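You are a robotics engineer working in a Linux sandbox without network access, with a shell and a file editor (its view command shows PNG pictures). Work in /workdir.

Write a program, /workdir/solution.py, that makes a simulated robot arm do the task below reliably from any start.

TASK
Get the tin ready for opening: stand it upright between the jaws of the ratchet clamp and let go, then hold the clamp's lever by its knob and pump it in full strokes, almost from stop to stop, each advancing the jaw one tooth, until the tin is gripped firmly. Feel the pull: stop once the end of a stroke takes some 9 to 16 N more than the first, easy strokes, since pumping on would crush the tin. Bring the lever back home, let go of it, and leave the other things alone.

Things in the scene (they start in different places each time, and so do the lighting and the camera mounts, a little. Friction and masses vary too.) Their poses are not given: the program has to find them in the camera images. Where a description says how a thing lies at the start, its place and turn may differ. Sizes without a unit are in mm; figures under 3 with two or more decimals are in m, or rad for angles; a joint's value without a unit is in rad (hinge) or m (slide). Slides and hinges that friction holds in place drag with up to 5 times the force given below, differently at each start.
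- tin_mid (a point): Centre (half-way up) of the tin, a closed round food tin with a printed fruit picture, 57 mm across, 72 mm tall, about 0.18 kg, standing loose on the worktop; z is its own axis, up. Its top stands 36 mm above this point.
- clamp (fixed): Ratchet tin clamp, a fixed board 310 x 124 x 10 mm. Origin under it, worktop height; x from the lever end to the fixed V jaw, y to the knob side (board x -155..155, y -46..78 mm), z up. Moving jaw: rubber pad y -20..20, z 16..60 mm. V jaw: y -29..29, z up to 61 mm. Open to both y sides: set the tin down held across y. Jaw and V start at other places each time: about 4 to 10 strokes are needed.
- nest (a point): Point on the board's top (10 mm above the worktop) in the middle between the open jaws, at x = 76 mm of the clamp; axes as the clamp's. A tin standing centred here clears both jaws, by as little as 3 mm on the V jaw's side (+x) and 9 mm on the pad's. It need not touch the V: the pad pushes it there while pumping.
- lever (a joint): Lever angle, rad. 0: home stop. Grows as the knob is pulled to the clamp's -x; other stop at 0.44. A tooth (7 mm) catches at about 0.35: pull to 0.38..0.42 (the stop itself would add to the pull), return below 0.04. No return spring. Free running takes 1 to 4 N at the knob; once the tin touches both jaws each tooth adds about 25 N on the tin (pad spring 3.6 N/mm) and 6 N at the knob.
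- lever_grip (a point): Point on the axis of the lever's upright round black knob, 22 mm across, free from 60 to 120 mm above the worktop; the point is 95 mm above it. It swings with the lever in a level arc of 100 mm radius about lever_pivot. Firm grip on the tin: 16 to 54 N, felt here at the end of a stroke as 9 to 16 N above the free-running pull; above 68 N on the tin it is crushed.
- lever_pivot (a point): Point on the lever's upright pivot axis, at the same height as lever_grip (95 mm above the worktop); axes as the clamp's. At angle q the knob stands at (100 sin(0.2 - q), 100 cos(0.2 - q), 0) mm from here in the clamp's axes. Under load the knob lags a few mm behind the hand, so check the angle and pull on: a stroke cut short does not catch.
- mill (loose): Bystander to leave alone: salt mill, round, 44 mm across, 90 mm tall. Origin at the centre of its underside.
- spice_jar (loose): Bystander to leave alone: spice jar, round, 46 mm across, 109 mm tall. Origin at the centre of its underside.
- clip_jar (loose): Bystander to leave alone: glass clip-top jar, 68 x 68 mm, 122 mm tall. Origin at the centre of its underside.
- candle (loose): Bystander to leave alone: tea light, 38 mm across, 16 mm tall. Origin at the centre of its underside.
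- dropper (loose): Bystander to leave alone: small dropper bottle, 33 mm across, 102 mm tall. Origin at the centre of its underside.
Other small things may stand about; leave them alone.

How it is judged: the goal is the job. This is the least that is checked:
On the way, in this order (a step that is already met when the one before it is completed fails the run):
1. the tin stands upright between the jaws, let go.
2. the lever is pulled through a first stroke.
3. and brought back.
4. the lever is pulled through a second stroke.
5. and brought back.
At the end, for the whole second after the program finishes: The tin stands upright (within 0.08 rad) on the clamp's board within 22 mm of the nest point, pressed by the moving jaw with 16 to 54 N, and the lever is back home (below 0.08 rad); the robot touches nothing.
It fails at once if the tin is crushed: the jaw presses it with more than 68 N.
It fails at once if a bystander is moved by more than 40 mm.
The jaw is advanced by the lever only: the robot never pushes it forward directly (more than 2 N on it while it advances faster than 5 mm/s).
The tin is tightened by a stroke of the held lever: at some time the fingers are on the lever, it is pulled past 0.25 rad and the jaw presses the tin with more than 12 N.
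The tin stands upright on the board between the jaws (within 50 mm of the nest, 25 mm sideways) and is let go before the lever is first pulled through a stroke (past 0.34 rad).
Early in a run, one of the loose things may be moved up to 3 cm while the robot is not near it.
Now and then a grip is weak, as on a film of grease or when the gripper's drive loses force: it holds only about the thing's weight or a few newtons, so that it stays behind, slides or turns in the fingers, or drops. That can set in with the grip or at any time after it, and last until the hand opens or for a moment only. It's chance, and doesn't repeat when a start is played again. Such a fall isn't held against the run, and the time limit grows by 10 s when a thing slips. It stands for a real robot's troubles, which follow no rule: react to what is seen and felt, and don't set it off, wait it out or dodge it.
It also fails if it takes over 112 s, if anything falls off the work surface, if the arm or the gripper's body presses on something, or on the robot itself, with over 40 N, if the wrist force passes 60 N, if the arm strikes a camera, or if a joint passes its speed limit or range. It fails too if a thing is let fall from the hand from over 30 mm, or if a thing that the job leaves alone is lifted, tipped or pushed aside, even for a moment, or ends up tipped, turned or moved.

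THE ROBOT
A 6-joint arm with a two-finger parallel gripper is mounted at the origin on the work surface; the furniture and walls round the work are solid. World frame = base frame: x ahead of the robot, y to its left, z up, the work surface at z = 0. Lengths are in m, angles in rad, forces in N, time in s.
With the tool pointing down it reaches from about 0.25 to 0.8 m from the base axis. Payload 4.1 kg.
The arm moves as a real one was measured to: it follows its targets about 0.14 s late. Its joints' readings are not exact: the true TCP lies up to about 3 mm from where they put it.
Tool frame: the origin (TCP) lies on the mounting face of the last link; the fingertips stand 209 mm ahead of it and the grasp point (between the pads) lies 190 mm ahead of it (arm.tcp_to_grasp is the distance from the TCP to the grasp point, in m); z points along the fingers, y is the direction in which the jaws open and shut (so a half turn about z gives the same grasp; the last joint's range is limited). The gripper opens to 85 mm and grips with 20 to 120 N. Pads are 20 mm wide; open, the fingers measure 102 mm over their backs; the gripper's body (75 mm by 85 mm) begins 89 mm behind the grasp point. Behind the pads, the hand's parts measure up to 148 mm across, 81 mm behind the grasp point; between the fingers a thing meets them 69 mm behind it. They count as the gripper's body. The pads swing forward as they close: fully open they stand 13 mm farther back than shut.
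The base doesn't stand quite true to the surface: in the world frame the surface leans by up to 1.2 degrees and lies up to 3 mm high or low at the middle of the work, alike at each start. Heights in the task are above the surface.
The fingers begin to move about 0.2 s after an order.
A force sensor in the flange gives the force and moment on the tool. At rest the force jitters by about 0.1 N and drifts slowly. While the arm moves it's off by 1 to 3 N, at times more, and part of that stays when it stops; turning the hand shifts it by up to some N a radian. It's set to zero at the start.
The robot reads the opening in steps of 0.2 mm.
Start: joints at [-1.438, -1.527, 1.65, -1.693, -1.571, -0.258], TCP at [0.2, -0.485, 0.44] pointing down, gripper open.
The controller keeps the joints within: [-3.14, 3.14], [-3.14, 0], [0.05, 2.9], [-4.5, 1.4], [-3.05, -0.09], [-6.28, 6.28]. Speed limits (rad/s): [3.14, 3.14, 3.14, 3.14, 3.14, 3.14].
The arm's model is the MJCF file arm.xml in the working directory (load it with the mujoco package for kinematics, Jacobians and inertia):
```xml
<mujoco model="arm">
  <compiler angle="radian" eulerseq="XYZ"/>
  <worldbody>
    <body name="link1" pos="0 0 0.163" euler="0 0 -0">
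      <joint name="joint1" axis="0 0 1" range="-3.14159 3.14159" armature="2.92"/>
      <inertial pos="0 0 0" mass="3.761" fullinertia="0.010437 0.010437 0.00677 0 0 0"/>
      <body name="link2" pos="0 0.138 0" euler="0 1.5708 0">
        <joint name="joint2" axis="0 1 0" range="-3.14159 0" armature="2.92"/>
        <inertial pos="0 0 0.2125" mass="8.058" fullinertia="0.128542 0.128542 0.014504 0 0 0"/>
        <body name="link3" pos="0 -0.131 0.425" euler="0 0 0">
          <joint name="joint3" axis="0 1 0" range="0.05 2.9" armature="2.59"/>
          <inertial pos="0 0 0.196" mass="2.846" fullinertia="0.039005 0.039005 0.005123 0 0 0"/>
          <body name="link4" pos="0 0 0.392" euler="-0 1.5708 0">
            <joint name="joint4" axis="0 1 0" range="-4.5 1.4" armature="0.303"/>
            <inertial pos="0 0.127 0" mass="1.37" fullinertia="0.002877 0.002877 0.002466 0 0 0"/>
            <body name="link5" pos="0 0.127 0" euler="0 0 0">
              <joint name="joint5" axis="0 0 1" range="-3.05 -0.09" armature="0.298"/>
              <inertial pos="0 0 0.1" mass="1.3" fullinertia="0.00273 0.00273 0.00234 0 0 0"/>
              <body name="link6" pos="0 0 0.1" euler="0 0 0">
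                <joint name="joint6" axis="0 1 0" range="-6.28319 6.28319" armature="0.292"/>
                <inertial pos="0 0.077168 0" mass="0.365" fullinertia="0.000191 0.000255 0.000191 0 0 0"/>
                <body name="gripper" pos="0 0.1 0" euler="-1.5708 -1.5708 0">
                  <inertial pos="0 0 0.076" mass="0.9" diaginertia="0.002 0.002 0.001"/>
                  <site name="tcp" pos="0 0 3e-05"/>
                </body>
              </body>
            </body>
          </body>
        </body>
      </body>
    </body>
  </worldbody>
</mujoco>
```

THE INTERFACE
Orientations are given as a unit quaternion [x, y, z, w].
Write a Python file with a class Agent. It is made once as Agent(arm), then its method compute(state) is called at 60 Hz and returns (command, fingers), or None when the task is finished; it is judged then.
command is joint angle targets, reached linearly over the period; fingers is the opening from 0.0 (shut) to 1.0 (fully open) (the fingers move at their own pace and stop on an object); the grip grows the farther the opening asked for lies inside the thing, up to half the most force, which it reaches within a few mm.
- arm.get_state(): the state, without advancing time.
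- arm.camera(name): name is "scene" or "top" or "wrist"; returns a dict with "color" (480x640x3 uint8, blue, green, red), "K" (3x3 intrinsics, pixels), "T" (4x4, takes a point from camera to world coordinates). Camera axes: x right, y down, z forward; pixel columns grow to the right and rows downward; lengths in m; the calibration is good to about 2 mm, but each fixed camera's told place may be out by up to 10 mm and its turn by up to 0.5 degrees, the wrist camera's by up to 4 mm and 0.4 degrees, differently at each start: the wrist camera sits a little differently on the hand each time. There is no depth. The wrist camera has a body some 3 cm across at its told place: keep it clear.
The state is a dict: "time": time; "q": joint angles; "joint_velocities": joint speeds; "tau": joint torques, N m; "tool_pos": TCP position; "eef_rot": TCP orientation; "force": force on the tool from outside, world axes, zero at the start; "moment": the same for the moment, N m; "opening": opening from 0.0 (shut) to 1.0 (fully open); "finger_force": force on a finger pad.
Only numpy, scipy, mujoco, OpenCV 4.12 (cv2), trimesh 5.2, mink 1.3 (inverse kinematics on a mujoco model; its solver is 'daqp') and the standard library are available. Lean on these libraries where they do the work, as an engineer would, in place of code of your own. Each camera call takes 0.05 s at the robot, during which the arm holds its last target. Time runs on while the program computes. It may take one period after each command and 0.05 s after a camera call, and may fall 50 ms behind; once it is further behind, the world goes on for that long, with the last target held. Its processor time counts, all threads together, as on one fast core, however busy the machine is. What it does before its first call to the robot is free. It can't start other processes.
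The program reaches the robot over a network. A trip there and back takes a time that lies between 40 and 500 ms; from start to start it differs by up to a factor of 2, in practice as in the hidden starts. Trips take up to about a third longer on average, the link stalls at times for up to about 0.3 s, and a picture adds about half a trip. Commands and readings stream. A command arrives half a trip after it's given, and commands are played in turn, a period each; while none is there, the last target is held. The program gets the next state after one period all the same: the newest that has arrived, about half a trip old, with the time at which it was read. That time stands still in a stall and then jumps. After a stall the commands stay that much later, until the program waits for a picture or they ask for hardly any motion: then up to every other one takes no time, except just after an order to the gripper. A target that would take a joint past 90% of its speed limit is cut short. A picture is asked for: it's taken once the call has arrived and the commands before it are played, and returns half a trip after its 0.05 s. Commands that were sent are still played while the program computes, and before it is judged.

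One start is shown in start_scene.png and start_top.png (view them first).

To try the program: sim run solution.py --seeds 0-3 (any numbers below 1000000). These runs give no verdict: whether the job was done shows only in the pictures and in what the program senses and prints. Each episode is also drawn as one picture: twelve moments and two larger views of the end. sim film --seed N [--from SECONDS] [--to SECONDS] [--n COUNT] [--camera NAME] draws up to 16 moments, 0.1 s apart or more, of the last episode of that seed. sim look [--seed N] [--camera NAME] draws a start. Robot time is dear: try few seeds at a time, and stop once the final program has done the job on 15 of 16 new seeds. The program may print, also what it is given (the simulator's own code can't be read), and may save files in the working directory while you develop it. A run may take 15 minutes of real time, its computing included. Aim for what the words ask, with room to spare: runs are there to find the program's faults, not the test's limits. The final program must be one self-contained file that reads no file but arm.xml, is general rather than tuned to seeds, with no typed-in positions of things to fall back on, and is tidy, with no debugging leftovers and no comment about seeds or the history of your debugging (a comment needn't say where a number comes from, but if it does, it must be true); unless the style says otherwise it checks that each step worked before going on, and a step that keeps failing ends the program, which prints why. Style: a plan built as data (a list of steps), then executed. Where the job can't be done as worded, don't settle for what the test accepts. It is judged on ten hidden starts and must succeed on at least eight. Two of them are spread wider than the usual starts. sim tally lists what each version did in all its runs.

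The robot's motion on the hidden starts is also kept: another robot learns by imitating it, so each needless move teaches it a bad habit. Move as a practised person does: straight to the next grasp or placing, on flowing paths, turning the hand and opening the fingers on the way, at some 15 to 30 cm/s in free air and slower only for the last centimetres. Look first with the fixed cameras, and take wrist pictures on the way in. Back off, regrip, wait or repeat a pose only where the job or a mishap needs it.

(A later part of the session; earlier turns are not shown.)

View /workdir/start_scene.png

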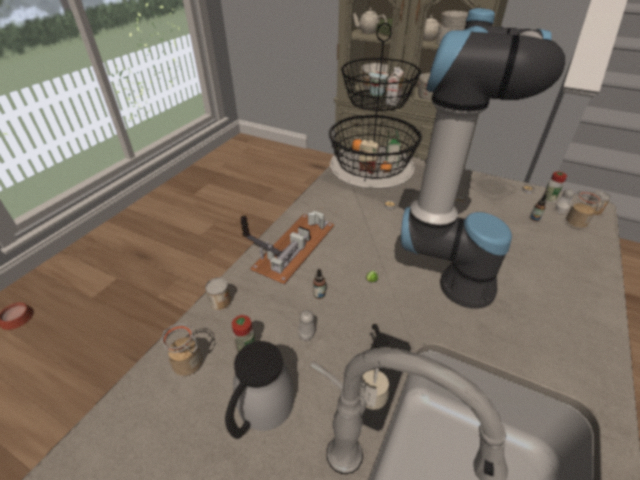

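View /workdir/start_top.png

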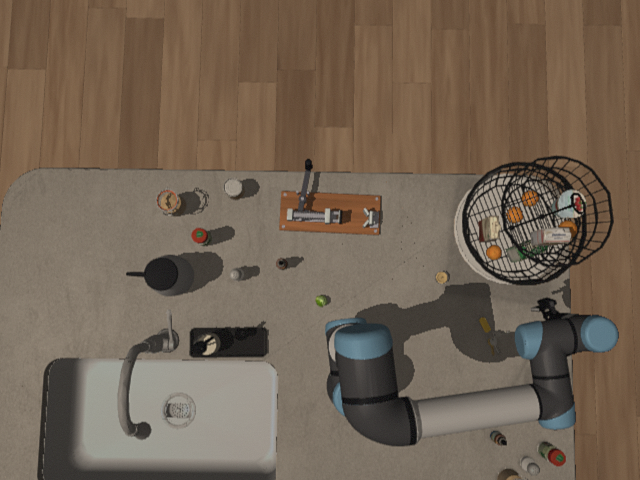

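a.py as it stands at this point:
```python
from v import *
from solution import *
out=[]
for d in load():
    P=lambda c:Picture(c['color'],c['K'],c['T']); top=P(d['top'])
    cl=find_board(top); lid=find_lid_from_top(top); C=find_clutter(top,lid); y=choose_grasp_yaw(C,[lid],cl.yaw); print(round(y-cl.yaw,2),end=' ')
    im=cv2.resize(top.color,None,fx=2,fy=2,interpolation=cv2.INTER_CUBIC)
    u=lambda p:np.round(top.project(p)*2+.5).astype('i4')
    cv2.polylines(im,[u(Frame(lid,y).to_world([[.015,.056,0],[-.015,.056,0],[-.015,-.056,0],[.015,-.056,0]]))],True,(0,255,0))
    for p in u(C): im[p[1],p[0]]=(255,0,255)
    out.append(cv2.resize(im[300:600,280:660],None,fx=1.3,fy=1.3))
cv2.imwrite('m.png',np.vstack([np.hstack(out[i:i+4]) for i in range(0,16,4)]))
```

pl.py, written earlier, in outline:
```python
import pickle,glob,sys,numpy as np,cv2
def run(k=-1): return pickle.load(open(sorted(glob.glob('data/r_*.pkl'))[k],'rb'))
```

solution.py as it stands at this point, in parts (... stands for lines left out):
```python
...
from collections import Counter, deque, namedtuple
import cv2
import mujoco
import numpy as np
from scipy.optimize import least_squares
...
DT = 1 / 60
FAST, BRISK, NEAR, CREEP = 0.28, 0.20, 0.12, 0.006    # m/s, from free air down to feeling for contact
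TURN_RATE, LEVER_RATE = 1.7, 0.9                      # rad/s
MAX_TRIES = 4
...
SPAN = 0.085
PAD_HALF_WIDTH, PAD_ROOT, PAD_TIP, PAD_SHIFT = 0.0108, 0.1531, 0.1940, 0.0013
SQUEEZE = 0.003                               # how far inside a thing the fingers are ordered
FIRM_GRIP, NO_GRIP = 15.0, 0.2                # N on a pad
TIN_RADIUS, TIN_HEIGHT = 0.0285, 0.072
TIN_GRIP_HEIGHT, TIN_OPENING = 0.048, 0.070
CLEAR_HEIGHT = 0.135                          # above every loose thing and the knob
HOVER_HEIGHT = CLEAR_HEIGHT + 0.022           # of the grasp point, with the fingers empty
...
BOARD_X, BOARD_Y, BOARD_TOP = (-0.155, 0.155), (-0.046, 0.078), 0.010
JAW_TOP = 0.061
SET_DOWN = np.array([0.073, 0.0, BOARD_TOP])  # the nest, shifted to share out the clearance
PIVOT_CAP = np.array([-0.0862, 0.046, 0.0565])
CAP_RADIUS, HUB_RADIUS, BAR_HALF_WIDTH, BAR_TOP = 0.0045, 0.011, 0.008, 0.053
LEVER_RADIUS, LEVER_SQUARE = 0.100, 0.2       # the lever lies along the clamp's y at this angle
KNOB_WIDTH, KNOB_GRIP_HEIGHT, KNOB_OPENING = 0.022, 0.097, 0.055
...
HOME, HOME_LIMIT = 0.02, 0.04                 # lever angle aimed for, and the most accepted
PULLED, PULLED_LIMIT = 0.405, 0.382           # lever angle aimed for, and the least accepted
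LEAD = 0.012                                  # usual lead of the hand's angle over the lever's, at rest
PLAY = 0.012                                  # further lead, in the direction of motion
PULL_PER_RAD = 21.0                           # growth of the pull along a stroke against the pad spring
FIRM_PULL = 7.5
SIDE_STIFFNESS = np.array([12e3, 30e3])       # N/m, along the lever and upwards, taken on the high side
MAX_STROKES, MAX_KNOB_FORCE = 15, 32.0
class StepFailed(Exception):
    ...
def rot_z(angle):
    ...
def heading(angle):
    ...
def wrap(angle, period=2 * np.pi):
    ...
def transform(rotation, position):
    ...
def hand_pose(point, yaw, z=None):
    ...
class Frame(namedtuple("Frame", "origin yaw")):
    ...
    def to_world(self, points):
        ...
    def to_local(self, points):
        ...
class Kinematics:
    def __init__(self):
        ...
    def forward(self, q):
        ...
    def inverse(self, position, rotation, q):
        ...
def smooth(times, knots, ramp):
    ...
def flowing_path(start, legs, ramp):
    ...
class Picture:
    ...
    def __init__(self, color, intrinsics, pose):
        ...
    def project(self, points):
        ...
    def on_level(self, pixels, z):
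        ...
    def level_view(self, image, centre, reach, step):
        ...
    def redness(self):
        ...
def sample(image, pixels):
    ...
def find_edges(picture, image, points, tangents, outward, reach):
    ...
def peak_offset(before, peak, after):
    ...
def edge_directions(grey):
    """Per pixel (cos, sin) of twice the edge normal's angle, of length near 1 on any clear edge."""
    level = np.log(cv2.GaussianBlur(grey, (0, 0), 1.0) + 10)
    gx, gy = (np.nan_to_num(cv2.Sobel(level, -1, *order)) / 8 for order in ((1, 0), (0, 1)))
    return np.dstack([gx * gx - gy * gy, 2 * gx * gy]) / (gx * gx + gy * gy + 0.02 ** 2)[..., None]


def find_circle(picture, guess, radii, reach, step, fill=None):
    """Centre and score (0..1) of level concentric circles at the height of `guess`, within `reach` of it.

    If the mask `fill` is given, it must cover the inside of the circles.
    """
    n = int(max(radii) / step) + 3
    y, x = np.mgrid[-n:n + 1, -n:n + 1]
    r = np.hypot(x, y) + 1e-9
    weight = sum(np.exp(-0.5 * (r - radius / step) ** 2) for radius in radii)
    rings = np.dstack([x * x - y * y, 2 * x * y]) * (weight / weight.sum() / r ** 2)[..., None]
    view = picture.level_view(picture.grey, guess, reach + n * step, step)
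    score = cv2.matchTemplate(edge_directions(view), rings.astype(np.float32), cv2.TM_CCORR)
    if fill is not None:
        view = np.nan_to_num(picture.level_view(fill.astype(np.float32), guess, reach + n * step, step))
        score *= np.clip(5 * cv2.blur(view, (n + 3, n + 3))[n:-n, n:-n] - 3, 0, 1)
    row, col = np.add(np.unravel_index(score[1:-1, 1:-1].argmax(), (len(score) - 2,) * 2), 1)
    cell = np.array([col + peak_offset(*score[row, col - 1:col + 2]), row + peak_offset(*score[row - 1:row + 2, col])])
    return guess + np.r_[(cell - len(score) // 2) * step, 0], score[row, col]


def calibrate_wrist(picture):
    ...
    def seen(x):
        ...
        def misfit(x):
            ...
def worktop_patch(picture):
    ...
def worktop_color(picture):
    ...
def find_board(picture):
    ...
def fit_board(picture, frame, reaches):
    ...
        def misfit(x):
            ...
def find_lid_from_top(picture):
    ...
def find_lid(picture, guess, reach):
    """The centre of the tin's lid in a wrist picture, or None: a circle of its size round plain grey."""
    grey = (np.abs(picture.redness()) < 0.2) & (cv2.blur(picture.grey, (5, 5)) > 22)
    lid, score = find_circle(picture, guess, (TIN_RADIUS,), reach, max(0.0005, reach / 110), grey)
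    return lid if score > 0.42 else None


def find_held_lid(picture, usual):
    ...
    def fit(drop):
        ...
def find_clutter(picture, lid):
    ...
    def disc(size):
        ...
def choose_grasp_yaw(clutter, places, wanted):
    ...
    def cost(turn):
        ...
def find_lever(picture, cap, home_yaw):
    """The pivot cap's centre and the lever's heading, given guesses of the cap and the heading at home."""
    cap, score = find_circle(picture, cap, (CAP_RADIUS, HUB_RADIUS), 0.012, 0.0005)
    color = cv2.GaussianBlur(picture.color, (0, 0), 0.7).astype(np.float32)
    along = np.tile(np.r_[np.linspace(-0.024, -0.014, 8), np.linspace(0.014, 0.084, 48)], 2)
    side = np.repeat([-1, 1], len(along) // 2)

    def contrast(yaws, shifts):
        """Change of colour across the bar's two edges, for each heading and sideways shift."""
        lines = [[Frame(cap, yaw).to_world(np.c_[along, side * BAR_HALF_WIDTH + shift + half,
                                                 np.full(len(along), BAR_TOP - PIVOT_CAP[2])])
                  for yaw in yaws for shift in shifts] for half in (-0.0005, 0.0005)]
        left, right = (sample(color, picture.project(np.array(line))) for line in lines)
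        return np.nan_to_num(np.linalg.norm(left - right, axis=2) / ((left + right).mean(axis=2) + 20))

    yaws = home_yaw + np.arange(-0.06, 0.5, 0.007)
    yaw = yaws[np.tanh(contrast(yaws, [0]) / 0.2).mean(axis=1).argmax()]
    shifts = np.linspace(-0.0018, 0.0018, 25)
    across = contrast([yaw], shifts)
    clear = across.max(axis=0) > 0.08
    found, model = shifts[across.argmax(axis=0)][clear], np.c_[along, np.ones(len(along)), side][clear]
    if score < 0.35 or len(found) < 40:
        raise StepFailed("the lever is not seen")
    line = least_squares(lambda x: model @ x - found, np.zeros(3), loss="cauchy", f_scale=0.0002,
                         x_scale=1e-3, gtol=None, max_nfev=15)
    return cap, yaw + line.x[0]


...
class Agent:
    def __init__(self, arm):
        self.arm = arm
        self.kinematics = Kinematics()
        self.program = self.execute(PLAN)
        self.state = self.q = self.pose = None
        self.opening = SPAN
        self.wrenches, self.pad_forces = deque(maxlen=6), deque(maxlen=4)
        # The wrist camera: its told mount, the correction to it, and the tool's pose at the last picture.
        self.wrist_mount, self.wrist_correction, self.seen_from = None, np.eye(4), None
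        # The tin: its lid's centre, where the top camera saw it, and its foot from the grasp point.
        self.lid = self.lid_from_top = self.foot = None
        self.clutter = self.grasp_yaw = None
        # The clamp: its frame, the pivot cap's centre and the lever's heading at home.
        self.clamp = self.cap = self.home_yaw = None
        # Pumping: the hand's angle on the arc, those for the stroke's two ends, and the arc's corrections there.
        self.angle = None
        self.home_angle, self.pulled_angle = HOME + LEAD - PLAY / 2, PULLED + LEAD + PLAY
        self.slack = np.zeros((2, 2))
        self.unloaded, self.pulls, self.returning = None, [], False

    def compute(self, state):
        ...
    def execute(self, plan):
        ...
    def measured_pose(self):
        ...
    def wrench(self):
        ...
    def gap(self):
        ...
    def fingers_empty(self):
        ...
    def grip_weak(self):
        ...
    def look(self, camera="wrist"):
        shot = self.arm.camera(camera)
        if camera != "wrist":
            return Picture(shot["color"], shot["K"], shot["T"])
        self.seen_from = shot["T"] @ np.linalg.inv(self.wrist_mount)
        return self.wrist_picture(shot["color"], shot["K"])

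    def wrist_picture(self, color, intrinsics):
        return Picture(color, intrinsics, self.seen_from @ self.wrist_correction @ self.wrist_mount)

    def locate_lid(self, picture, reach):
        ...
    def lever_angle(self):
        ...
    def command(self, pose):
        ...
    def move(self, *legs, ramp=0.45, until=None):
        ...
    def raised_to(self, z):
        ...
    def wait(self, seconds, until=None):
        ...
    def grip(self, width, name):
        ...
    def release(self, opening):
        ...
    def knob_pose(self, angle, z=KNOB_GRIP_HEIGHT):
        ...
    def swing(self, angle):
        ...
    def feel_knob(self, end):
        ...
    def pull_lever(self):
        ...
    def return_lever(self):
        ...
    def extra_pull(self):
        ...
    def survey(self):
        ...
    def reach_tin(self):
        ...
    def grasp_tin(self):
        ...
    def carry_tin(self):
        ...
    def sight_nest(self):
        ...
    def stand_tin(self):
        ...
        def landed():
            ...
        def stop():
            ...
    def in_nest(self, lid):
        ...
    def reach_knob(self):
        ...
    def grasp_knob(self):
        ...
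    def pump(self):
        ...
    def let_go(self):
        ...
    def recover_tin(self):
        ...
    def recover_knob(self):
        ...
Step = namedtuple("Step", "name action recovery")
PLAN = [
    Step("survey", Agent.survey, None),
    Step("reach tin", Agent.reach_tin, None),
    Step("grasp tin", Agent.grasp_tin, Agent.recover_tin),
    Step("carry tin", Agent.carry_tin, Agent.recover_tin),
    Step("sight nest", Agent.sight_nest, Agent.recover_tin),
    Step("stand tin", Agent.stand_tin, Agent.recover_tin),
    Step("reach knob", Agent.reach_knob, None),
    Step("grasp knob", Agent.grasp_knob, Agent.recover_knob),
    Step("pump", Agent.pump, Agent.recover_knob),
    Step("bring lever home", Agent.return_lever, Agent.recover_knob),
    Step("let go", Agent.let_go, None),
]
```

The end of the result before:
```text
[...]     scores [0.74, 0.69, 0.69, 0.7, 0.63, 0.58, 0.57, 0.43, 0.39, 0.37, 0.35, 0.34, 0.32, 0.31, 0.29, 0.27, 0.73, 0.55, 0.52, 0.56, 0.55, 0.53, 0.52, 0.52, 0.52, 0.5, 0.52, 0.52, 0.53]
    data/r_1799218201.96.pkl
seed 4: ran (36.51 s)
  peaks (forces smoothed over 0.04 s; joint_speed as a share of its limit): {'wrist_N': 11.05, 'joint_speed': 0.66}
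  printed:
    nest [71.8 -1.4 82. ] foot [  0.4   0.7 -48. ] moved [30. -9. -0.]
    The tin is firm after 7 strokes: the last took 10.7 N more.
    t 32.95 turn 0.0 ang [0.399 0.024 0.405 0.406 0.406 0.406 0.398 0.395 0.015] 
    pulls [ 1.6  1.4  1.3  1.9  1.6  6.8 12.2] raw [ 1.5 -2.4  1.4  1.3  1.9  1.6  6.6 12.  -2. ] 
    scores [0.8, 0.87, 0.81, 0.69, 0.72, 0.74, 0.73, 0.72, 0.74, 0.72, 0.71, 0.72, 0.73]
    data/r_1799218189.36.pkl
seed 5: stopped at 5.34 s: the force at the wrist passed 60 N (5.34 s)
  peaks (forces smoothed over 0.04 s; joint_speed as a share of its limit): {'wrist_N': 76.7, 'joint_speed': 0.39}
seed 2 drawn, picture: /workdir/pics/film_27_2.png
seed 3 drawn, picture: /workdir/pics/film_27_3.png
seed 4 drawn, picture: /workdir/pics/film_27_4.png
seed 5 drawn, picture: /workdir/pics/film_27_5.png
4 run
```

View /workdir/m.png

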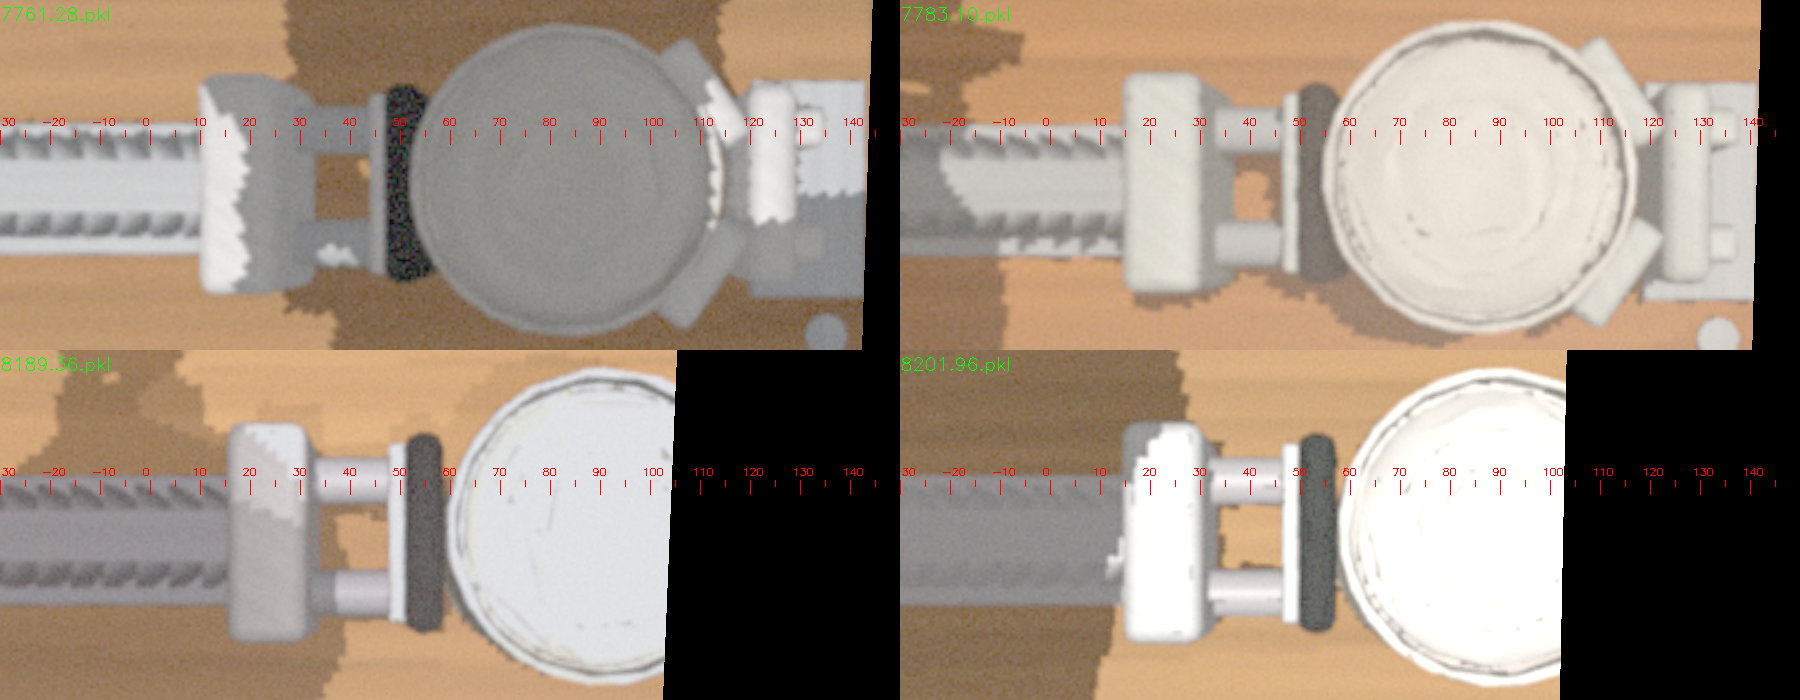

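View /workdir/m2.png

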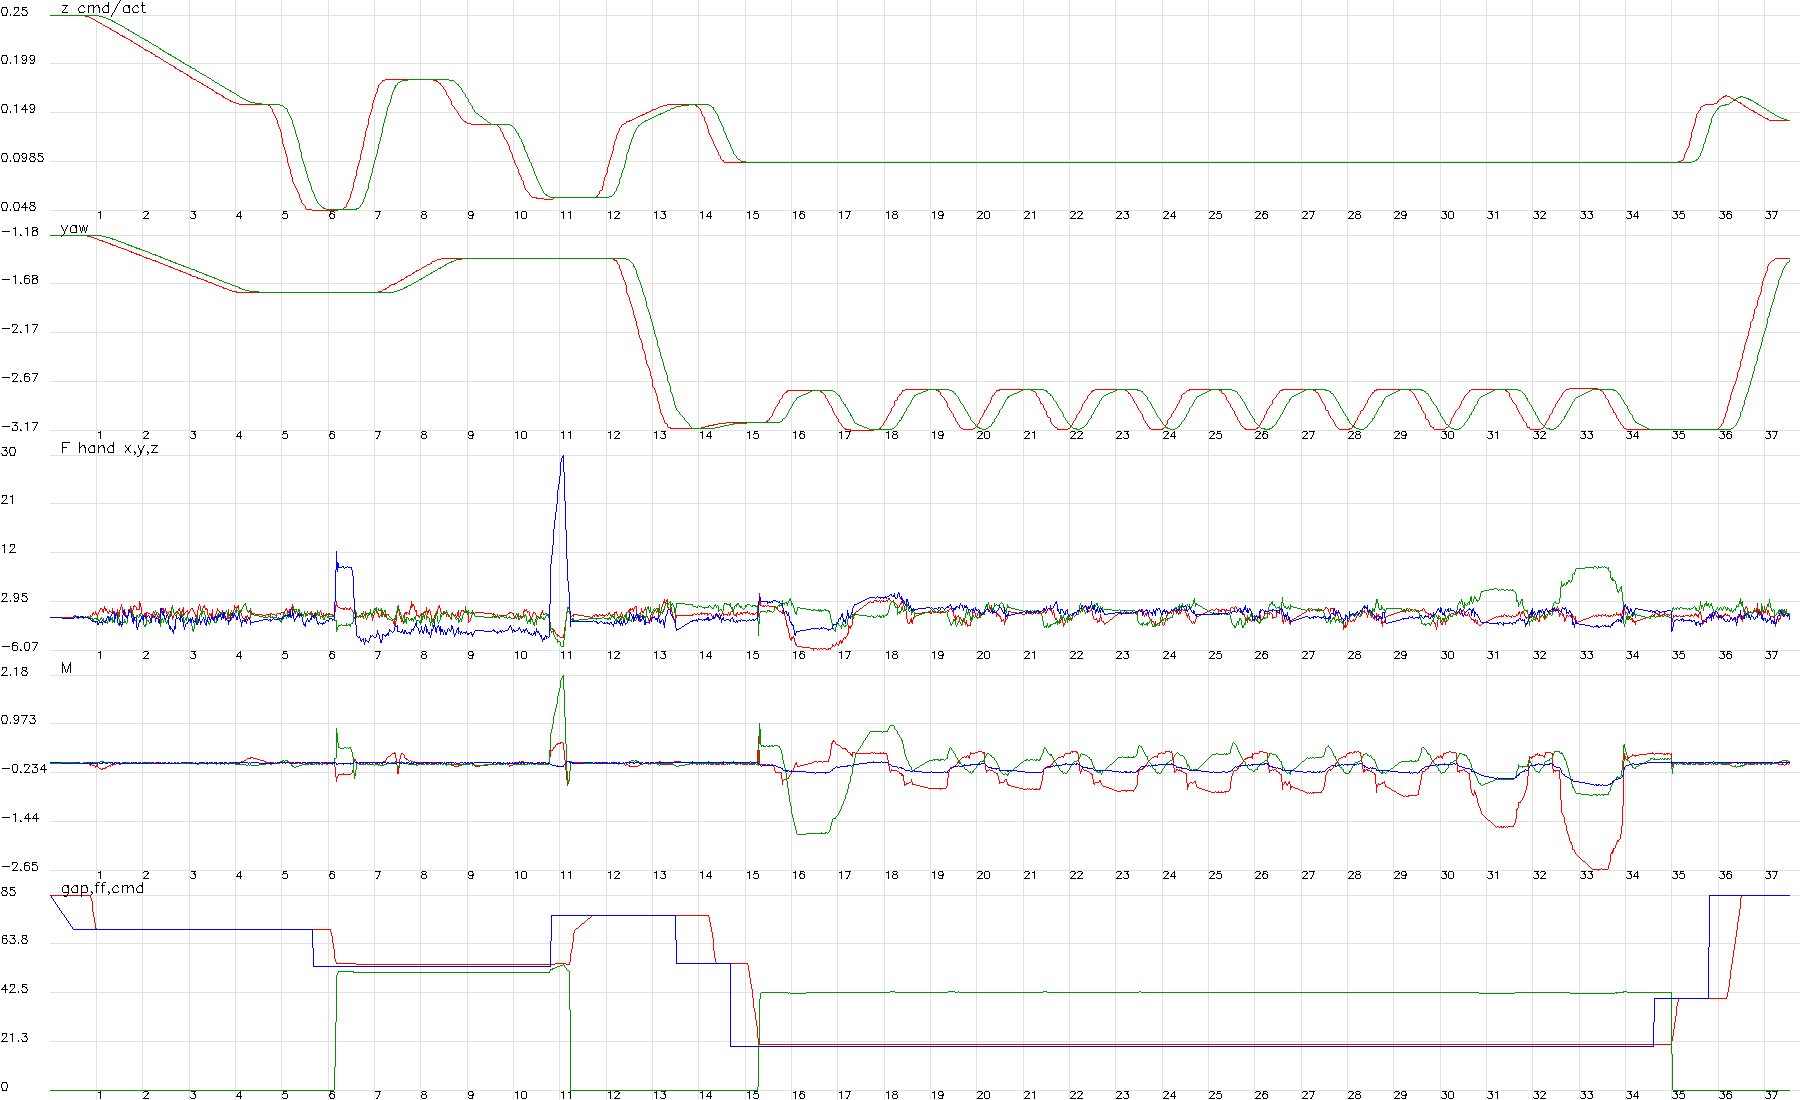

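```bash
cd /workdir; sim film --seed 5 --from 4.3 --to 5.4 --n 6 --camera wrist; sim film --seed 2 --from 5 --to 11.4 --n 16 --camera wrist
```

View /workdir/pics/film_27_5.png

```text
picture: /workdir/pics/part_0_5.png
picture: /workdir/pics/part_1_2.png
```

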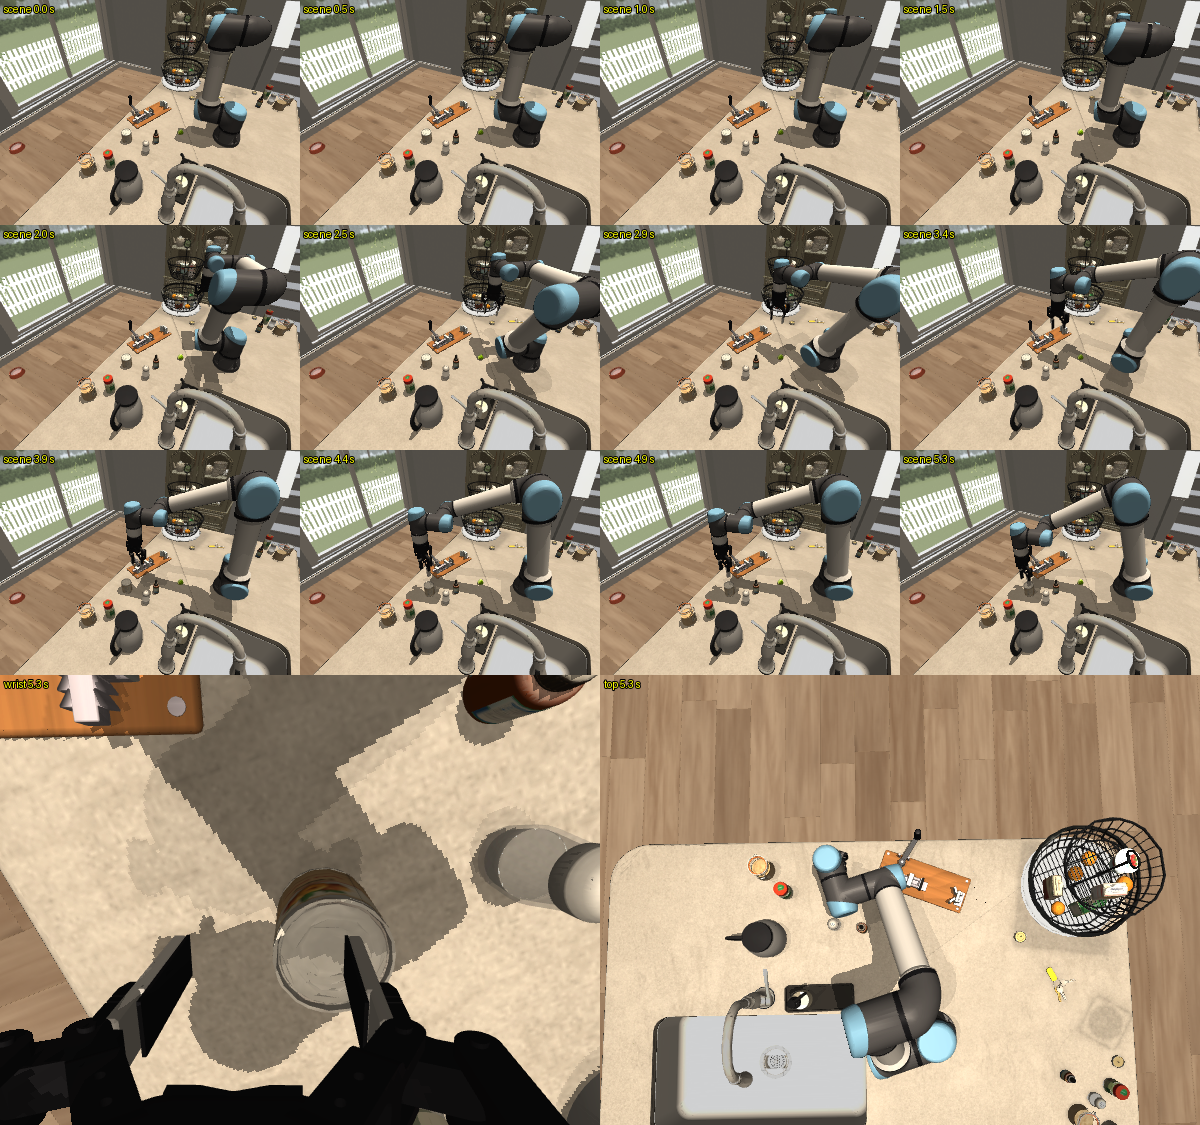

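View /workdir/pics/part_0_5.png

View /workdir/pics/part_1_2.png

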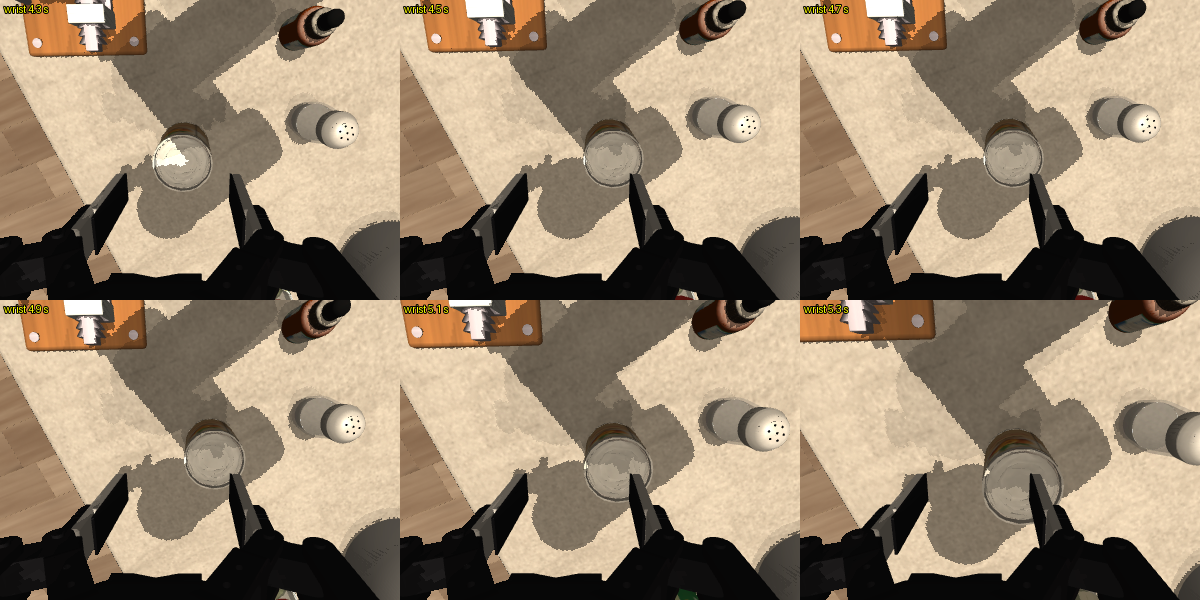

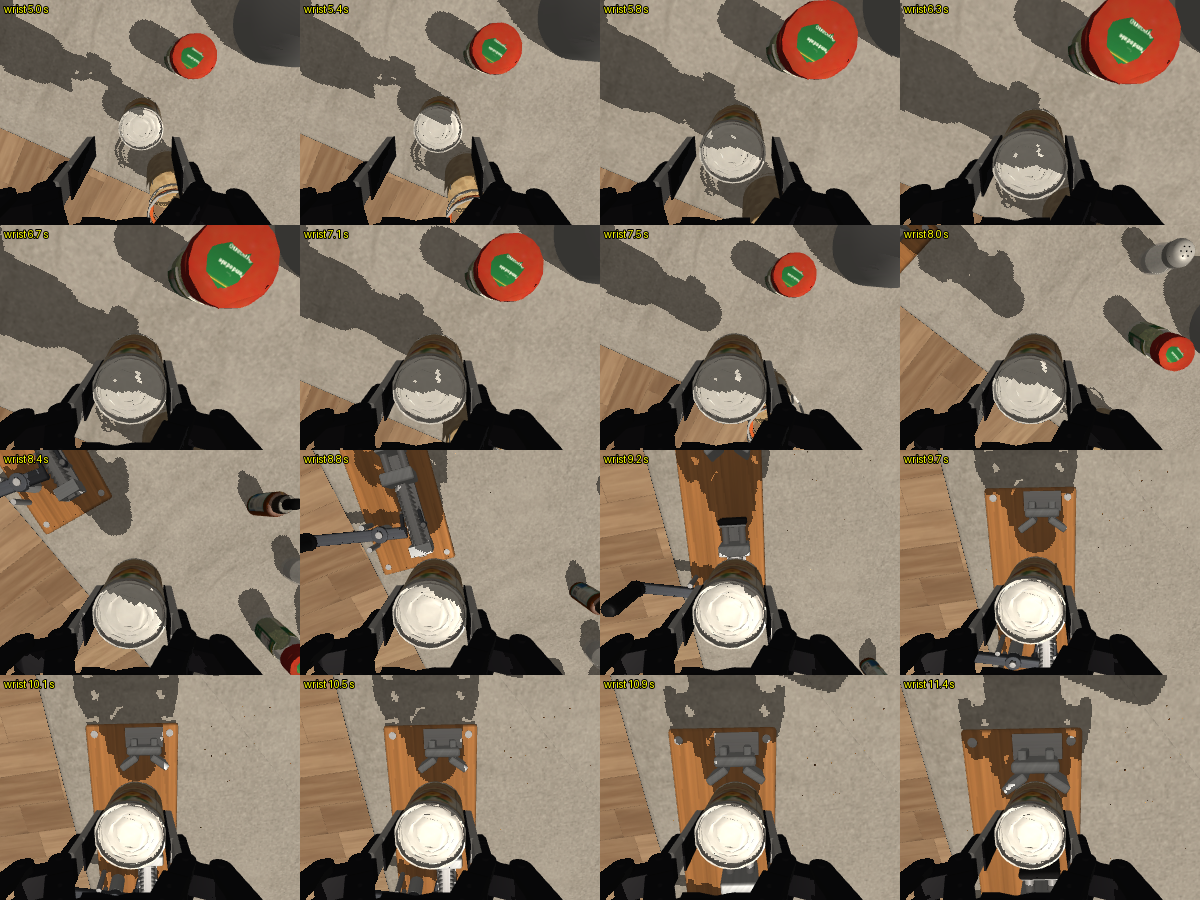

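```bash
cd /workdir; cat solution.py > explore.py; cat >> explore.py <<'E'
import pickle,time
class Agent(Agent):
    def __init__(s,arm):
        super().__init__(arm); s.program=s.run()
    def save(s,tag,p,**k): pickle.dump(dict(color=p.color,K=p.intrinsics,T=p.pose,H=s.seen_from,lid=s.lid,**k),open(f'data/l_{tag}_{time.time():.2f}.pkl','wb'))
    def run(s):
        yield from s.survey(); yield from s.reach_tin()
        p=s.look(); s.save('free',p)
        lid,sc=find_circle(p,s.lid,(.0285,),.065,.0006); print(lid-s.lid,sc,find_lid(p,s.lid,.065))
        s.lid=lid
        yield from s.move((hand_pose(lid,s.pose[3]),.2)); p=s.look(); s.save('free',p)
        lid,sc=find_circle(p,s.lid,(.0285,),.065,.0006); print(lid-s.lid,sc)
        if sc<.55 or np.linalg.norm(lid-s.lid)>.003: return
        for drop in (0,.012):
            yield from s.move((hand_pose(lid,s.pose[3],.048+drop),.12))
            s.opening=.0558
            yield from s.wait(.9); print(s.gap(),s.state['finger_force'])
            yield from s.move((s.raised_to(.137),.2)); s.save('held',s.look(),drop=drop)
            yield from s.move((s.raised_to(.048+drop+.001),.12))
            if drop:
                F=[]
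                for _ in s.move((s.raised_to(.05),.05)): F.append(s.state['force'][2]); yield
                for _ in s.wait(.5): F.append(s.state['force'][2]); yield
                print('push',max(F),F[-1],s.state['finger_force'])
            yield from s.release(.07)
E
sim run explore.py --seeds 5; sim run explore.py --seeds 2;sim run explore.py --seeds 6-7; ls data/l_*
```

```text
seed 5: stopped at 5.41 s: the force at the wrist passed 60 N (5.41 s)
  peaks (forces smoothed over 0.04 s; joint_speed as a share of its limit): {'wrist_N': 65.22, 'joint_speed': 0.39}
  printed:
    [0.00189047 0.00071853 0.        ] 0.74213266 [0.50819492 0.29792945 0.072     ]
seed 5 drawn, picture: /workdir/pics/film_28_5.png
1 run
seed 2: ran (16.98 s)
  peaks (forces smoothed over 0.04 s; joint_speed as a share of its limit): {'wrist_N': 51.68, 'joint_speed': 0.44}
  printed:
    [0.00618688 0.00713991 0.        ] 0.77915525 [0.52988448 0.43952758 0.072     ]
    [1.60325897e-04 6.60117790e-05 0.00000000e+00] 0.79220945
    0.05615474238875878 20.42218655347824
    0.05615474238875878 16.703081130981445
    push 50.88291257556545 50.74224405173774 22.999007999897003
seed 2 drawn, picture: /workdir/pics/film_29_2.png
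1 run
seed 6: ran (16.44 s)
  peaks (forces smoothed over 0.04 s; joint_speed as a share of its limit): {'wrist_N': 55.92, 'joint_speed': 0.34}
  printed:
    [0.02638601 0.00183829 0.        ] 0.7438804 [0.45682659 0.24641216 0.072     ]
    [-0.00071921 -0.00017411  0.        ] 0.84462476
    0.05615474238875878 21.106748836773477
    0.05615474238875878 17.06667423248291
    push 54.952590928721165 52.46747338761094 24.542488111183047
seed 7: ran (17.32 s)
  peaks (forces smoothed over 0.04 s; joint_speed as a share of its limit): {'wrist_N': 59.22, 'joint_speed': 0.42}
  printed:
    [-0.01609928 -0.00836236  0.        ] 0.7324976 [0.41062481 0.24951664 0.072     ]
    [-0.00052378  0.00114335  0.        ] 0.78148687
    0.05615474238875878 21.03002454066882
    0.05615474238875878 16.96628361940384
    push 59.30862566773313 55.76772850877551 25.2296344935894
seed 6 drawn, picture: /workdir/pics/film_31_6.png
seed 7 drawn, picture: /workdir/pics/film_31_7.png
2 run
data/l_free_1799218311.98.pkl
data/l_free_1799218332.13.pkl
data/l_free_1799218336.68.pkl
data/l_free_1799218400.40.pkl
data/l_free_1799218403.24.pkl
data/l_free_1799218404.00.pkl
data/l_free_1799218407.68.pkl
data/l_held_1799218344.23.pkl
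data/l_held_1799218357.41.pkl
data/l_held_1799218412.65.pkl
data/l_held_1799218417.55.pkl
data/l_held_1799218426.65.pkl
data/l_held_1799218434.00.pkl
```

```bash
cd /workdir; sim film --seed 5 --from 3.7 --to 4.8 --n 12 --camera wrist; cat > a.py <<'E'
import glob,pickle
from solution import *
F=sorted(glob.glob('data/l_*'),key=lambda f:f[-17:]); out=[]
for f in F:
    d=pickle.load(open(f,'rb')); out.append(cv2.resize(d['color'],None,fx=.6,fy=.6))
out+=[out[0]*0]*(15-len(out))
cv2.imwrite('m.png',np.vstack([np.hstack(out[i:i+5]) for i in (0,5,10)]))
E
python3 a.py
```

View /workdir/pics/part_2_5.png

View /workdir/m.png

```text
picture: /workdir/pics/part_2_5.png
```

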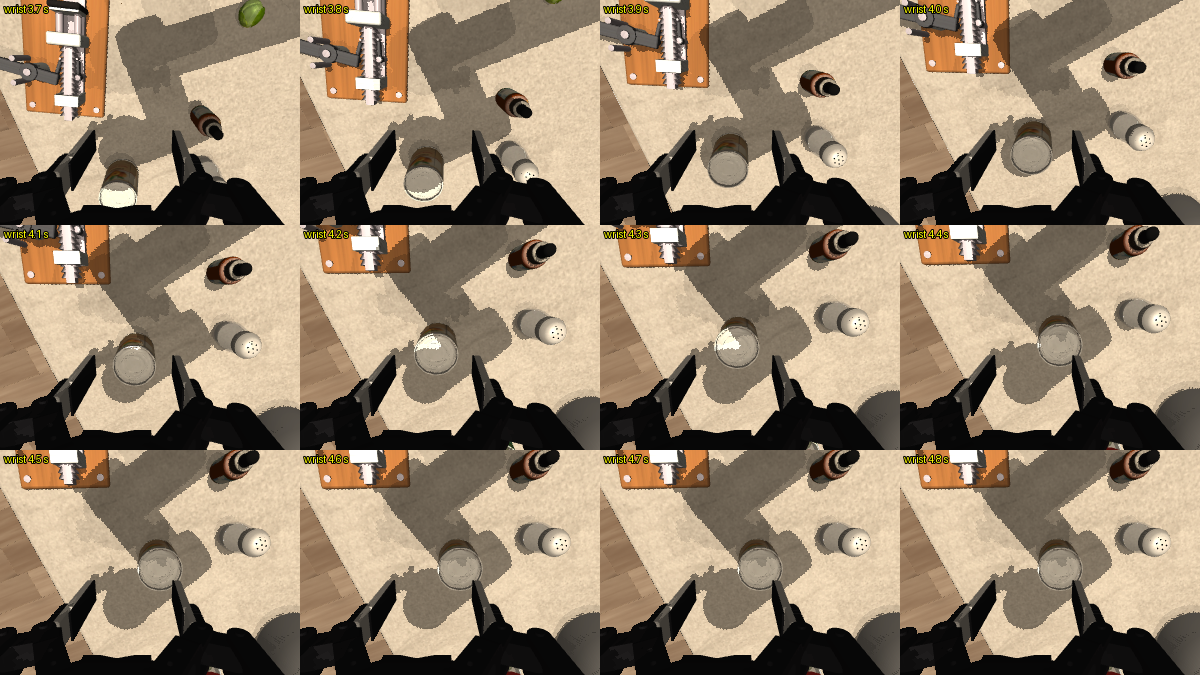

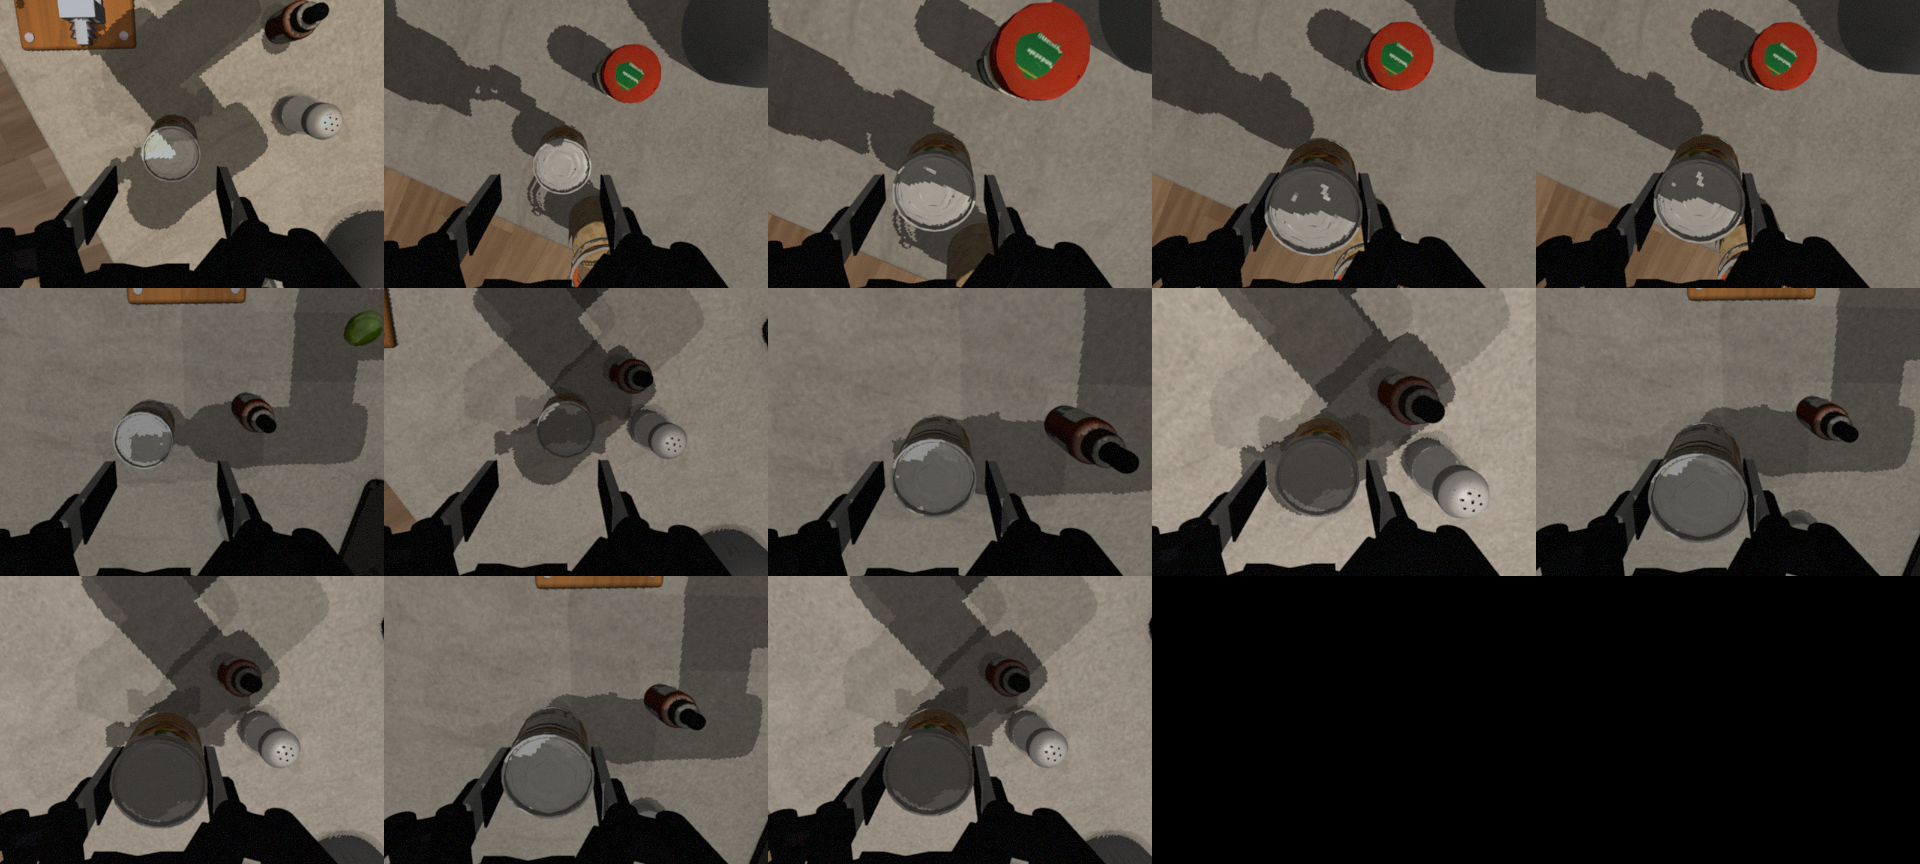

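```bash
cd /workdir; python3 - <<'E'
s=open('solution.py').read()
def rep(a,b):
    global s
    assert a in s,a
    s=s.replace(a,b)
rep('''def find_circle(picture, guess, radii, reach, step, fill=None):''','''def find_circle(picture, guess, rings, reach, step, fill=None):''')
rep("    If the mask `fill`","    `rings` maps each circle's radius to its weight. If the mask `fill`")
rep("n = int(max(radii) / step) + 3","n = int(max(rings) / step) + 3")
rep('''    weight = sum(np.exp(-0.5 * (r - radius / step) ** 2) for radius in radii)
    rings = np.dstack([x * x - y * y, 2 * x * y]) * (weight / weight.sum() / r ** 2)[..., None]
''','''    bands = [np.exp(-0.5 * (r - radius / step) ** 2) for radius in rings]
    weight = sum(share * band / band.sum() for share, band in zip(rings.values(), bands))
    template = np.dstack([x * x - y * y, 2 * x * y]) * (weight / r ** 2)[..., None]
''')
rep("rings.astype(np.float32)","template.astype(np.float32)")
rep("(CAP_RADIUS, HUB_RADIUS), 0.012","{CAP_RADIUS: 0.5, HUB_RADIUS: 0.5}, 0.012")
rep("(TIN_RADIUS,), reach","{TIN_RADIUS: 1}, reach")
open('solution.py','w').write(s)
E
cat > a.py <<'E'
import glob,pickle
from pl import run
from solution import *
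np.set_printoptions(precision=2,suppress=True,linewidth=200)
C=[]
for f in sorted(glob.glob('data/l_held*')):
    d=pickle.load(open(f,'rb')); C.append((Picture(d['color'],d['K'],d['T']),d['H'],d['drop'],.048))
for k in (-4,-3,-2,-1):
    r=run(k); s=[s for s in r['shots'] if s['name']=='wrist'][2]; M=r['wrist_mount']; H=s['T']@np.linalg.inv(M)
    C.append((Picture(s['color'],s['K'],H@r['wrist_correction']@M),H,0,.046 if k<-2 else .048))
dr=np.arange(-6,25,2)
print(dr*1.)
for p,H,drop,g in C:
    u=H[:3,3]+H[:3,2]*.1897+[0,0,.072-g]; print('true',drop)
    for rings in ({.0285:1},{.0283:1,.0303:-1},{.0283:.6,.0265:.4,.0305:-1}):
        R=[find_circle(p,u-[0,0,d*1e-3],rings,.005,.0004) for d in dr]; sc=np.array([r[1] for r in R]); i=sc.argmax()
        print(sc,dr[i],((R[i][0]-u)@H[:3,:3])[:2]*1e3)
E
python3 a.py
```

```text
[-6. -4. -2.  0.  2.  4.  6.  8. 10. 12. 14. 16. 18. 20. 22. 24.]
true 0
[0.74 0.84 0.83 0.88 0.86 0.78 0.78 0.81 0.79 0.69 0.53 0.44 0.41 0.35 0.35 0.33] 0 [ 0.06 -1.03]
[0.49 0.54 0.46 0.3  0.28 0.23 0.15 0.21 0.16 0.11 0.13 0.12 0.12 0.13 0.12 0.13] -4 [ 1.25 -0.61]
[0.45 0.47 0.44 0.34 0.22 0.15 0.1  0.07 0.1  0.08 0.09 0.09 0.11 0.13 0.13 0.13] -4 [ 1.3  -0.86]
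true 0.012
[0.34 0.37 0.41 0.45 0.52 0.67 0.73 0.84 0.83 0.85 0.85 0.79 0.77 0.8  0.81 0.75] 14 [-0.53 -1.05]
[0.07 0.14 0.21 0.26 0.36 0.45 0.49 0.52 0.45 0.29 0.23 0.24 0.23 0.22 0.17 0.2 ] 8 [ 1.45 -0.53]
[0.15 0.2  0.23 0.33 0.51 0.5  0.48 0.47 0.42 0.32 0.19 0.2  0.15 0.13 0.17 0.17] 2 [5.71 0.34]
true 0
[0.73 0.78 0.86 0.9  0.91 0.89 0.82 0.79 0.82 0.8  0.6  0.44 0.41 0.4  0.39 0.37] 2 [-1.25 -0.52]
[0.4  0.51 0.56 0.5  0.35 0.23 0.14 0.18 0.24 0.22 0.14 0.16 0.17 0.15 0.16 0.16] -2 [ 0.48 -0.36]
[0.47 0.48 0.52 0.44 0.31 0.2  0.12 0.12 0.12 0.11 0.12 0.14 0.15 0.14 0.14 0.15] -2 [ 0.45 -0.38]
true 0
[0.72 0.76 0.82 0.85 0.84 0.78 0.7  0.7  0.64 0.63 0.56 0.52 0.4  0.39 0.38 0.36] 0 [-0.17 -0.76]
[0.49 0.48 0.55 0.51 0.37 0.35 0.29 0.16 0.18 0.19 0.2  0.2  0.18 0.16 0.16 0.14] -2 [ 0.65 -0.79]
[0.52 0.46 0.46 0.45 0.37 0.3  0.25 0.13 0.16 0.17 0.16 0.17 0.15 0.14 0.15 0.14] -6 [3.94 0.2 ]
true 0.012
[0.39 0.43 0.47 0.48 0.5  0.59 0.74 0.76 0.84 0.89 0.91 0.89 0.83 0.8  0.81 0.83] 14 [-1.08 -0.44]
[0.07 0.15 0.24 0.27 0.28 0.34 0.41 0.49 0.58 0.53 0.4  0.25 0.16 0.17 0.2  0.22] 10 [ 0.49 -0.3 ]
[0.09 0.15 0.2  0.26 0.36 0.48 0.47 0.47 0.51 0.47 0.33 0.19 0.13 0.14 0.15 0.12] 10 [ 0.42 -0.41]
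true 0.012
[0.37 0.37 0.36 0.41 0.55 0.65 0.71 0.74 0.79 0.82 0.81 0.78 0.72 0.7  0.67 0.65] 12 [ 0.03 -0.78]
[0.14 0.17 0.18 0.3  0.44 0.5  0.48 0.47 0.5  0.45 0.37 0.38 0.34 0.23 0.16 0.16] 4 [5.02 0.72]
[0.18 0.22 0.31 0.42 0.51 0.54 0.51 0.46 0.43 0.41 0.37 0.33 0.29 0.2  0.13 0.15] 4 [4.77 0.59]
true 0
[0.71 0.73 0.75 0.73 0.76 0.72 0.63 0.59 0.59 0.56 0.41 0.4  0.38 0.37 0.37 0.39] 2 [-2.09 -1.18]
[0.38 0.42 0.44 0.35 0.31 0.24 0.2  0.17 0.18 0.2  0.2  0.18 0.16 0.15 0.17 0.18] -2 [-1.15 -0.74]
[0.43 0.36 0.38 0.36 0.26 0.23 0.14 0.14 0.17 0.18 0.16 0.14 0.13 0.12 0.12 0.13] -6 [ 2.39 -0.46]
true 0
[0.6  0.72 0.76 0.81 0.83 0.77 0.7  0.71 0.72 0.7  0.56 0.44 0.42 0.4  0.38 0.34] 2 [-0.53 -1.31]
[0.41 0.48 0.49 0.42 0.3  0.23 0.24 0.19 0.2  0.17 0.11 0.1  0.12 0.14 0.13 0.13] -2 [ 0.85 -0.84]
[0.49 0.47 0.43 0.34 0.2  0.17 0.13 0.08 0.08 0.1  0.1  0.11 0.12 0.13 0.14 0.14] -6 [3.99 0.07]
true 0
[0.66 0.72 0.81 0.88 0.89 0.85 0.76 0.78 0.82 0.8  0.69 0.56 0.45 0.4  0.38 0.37] 2 [-0.54 -0.95]
[0.48 0.51 0.57 0.54 0.39 0.27 0.26 0.2  0.21 0.21 0.2  0.18 0.17 0.15 0.13 0.13] -2 [ 1.21 -0.8 ]
[0.55 0.5  0.49 0.46 0.35 0.19 0.19 0.16 0.18 0.17 0.16 0.15 0.14 0.12 0.12 0.12] -6 [4.08 0.54]
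true 0
[0.56 0.63 0.66 0.7  0.69 0.67 0.6  0.58 0.55 0.54 0.51 0.43 0.38 0.37 0.37 0.36] 0 [ 0.73 -0.61]
[0.28 0.4  0.33 0.34 0.29 0.19 0.18 0.22 0.2  0.14 0.16 0.19 0.21 0.18 0.16 0.16] -4 [4.44 0.17]
[0.4  0.38 0.3  0.23 0.21 0.14 0.12 0.13 0.13 0.13 0.15 0.17 0.18 0.16 0.14 0.13] -6 [5.11 0.53]
```

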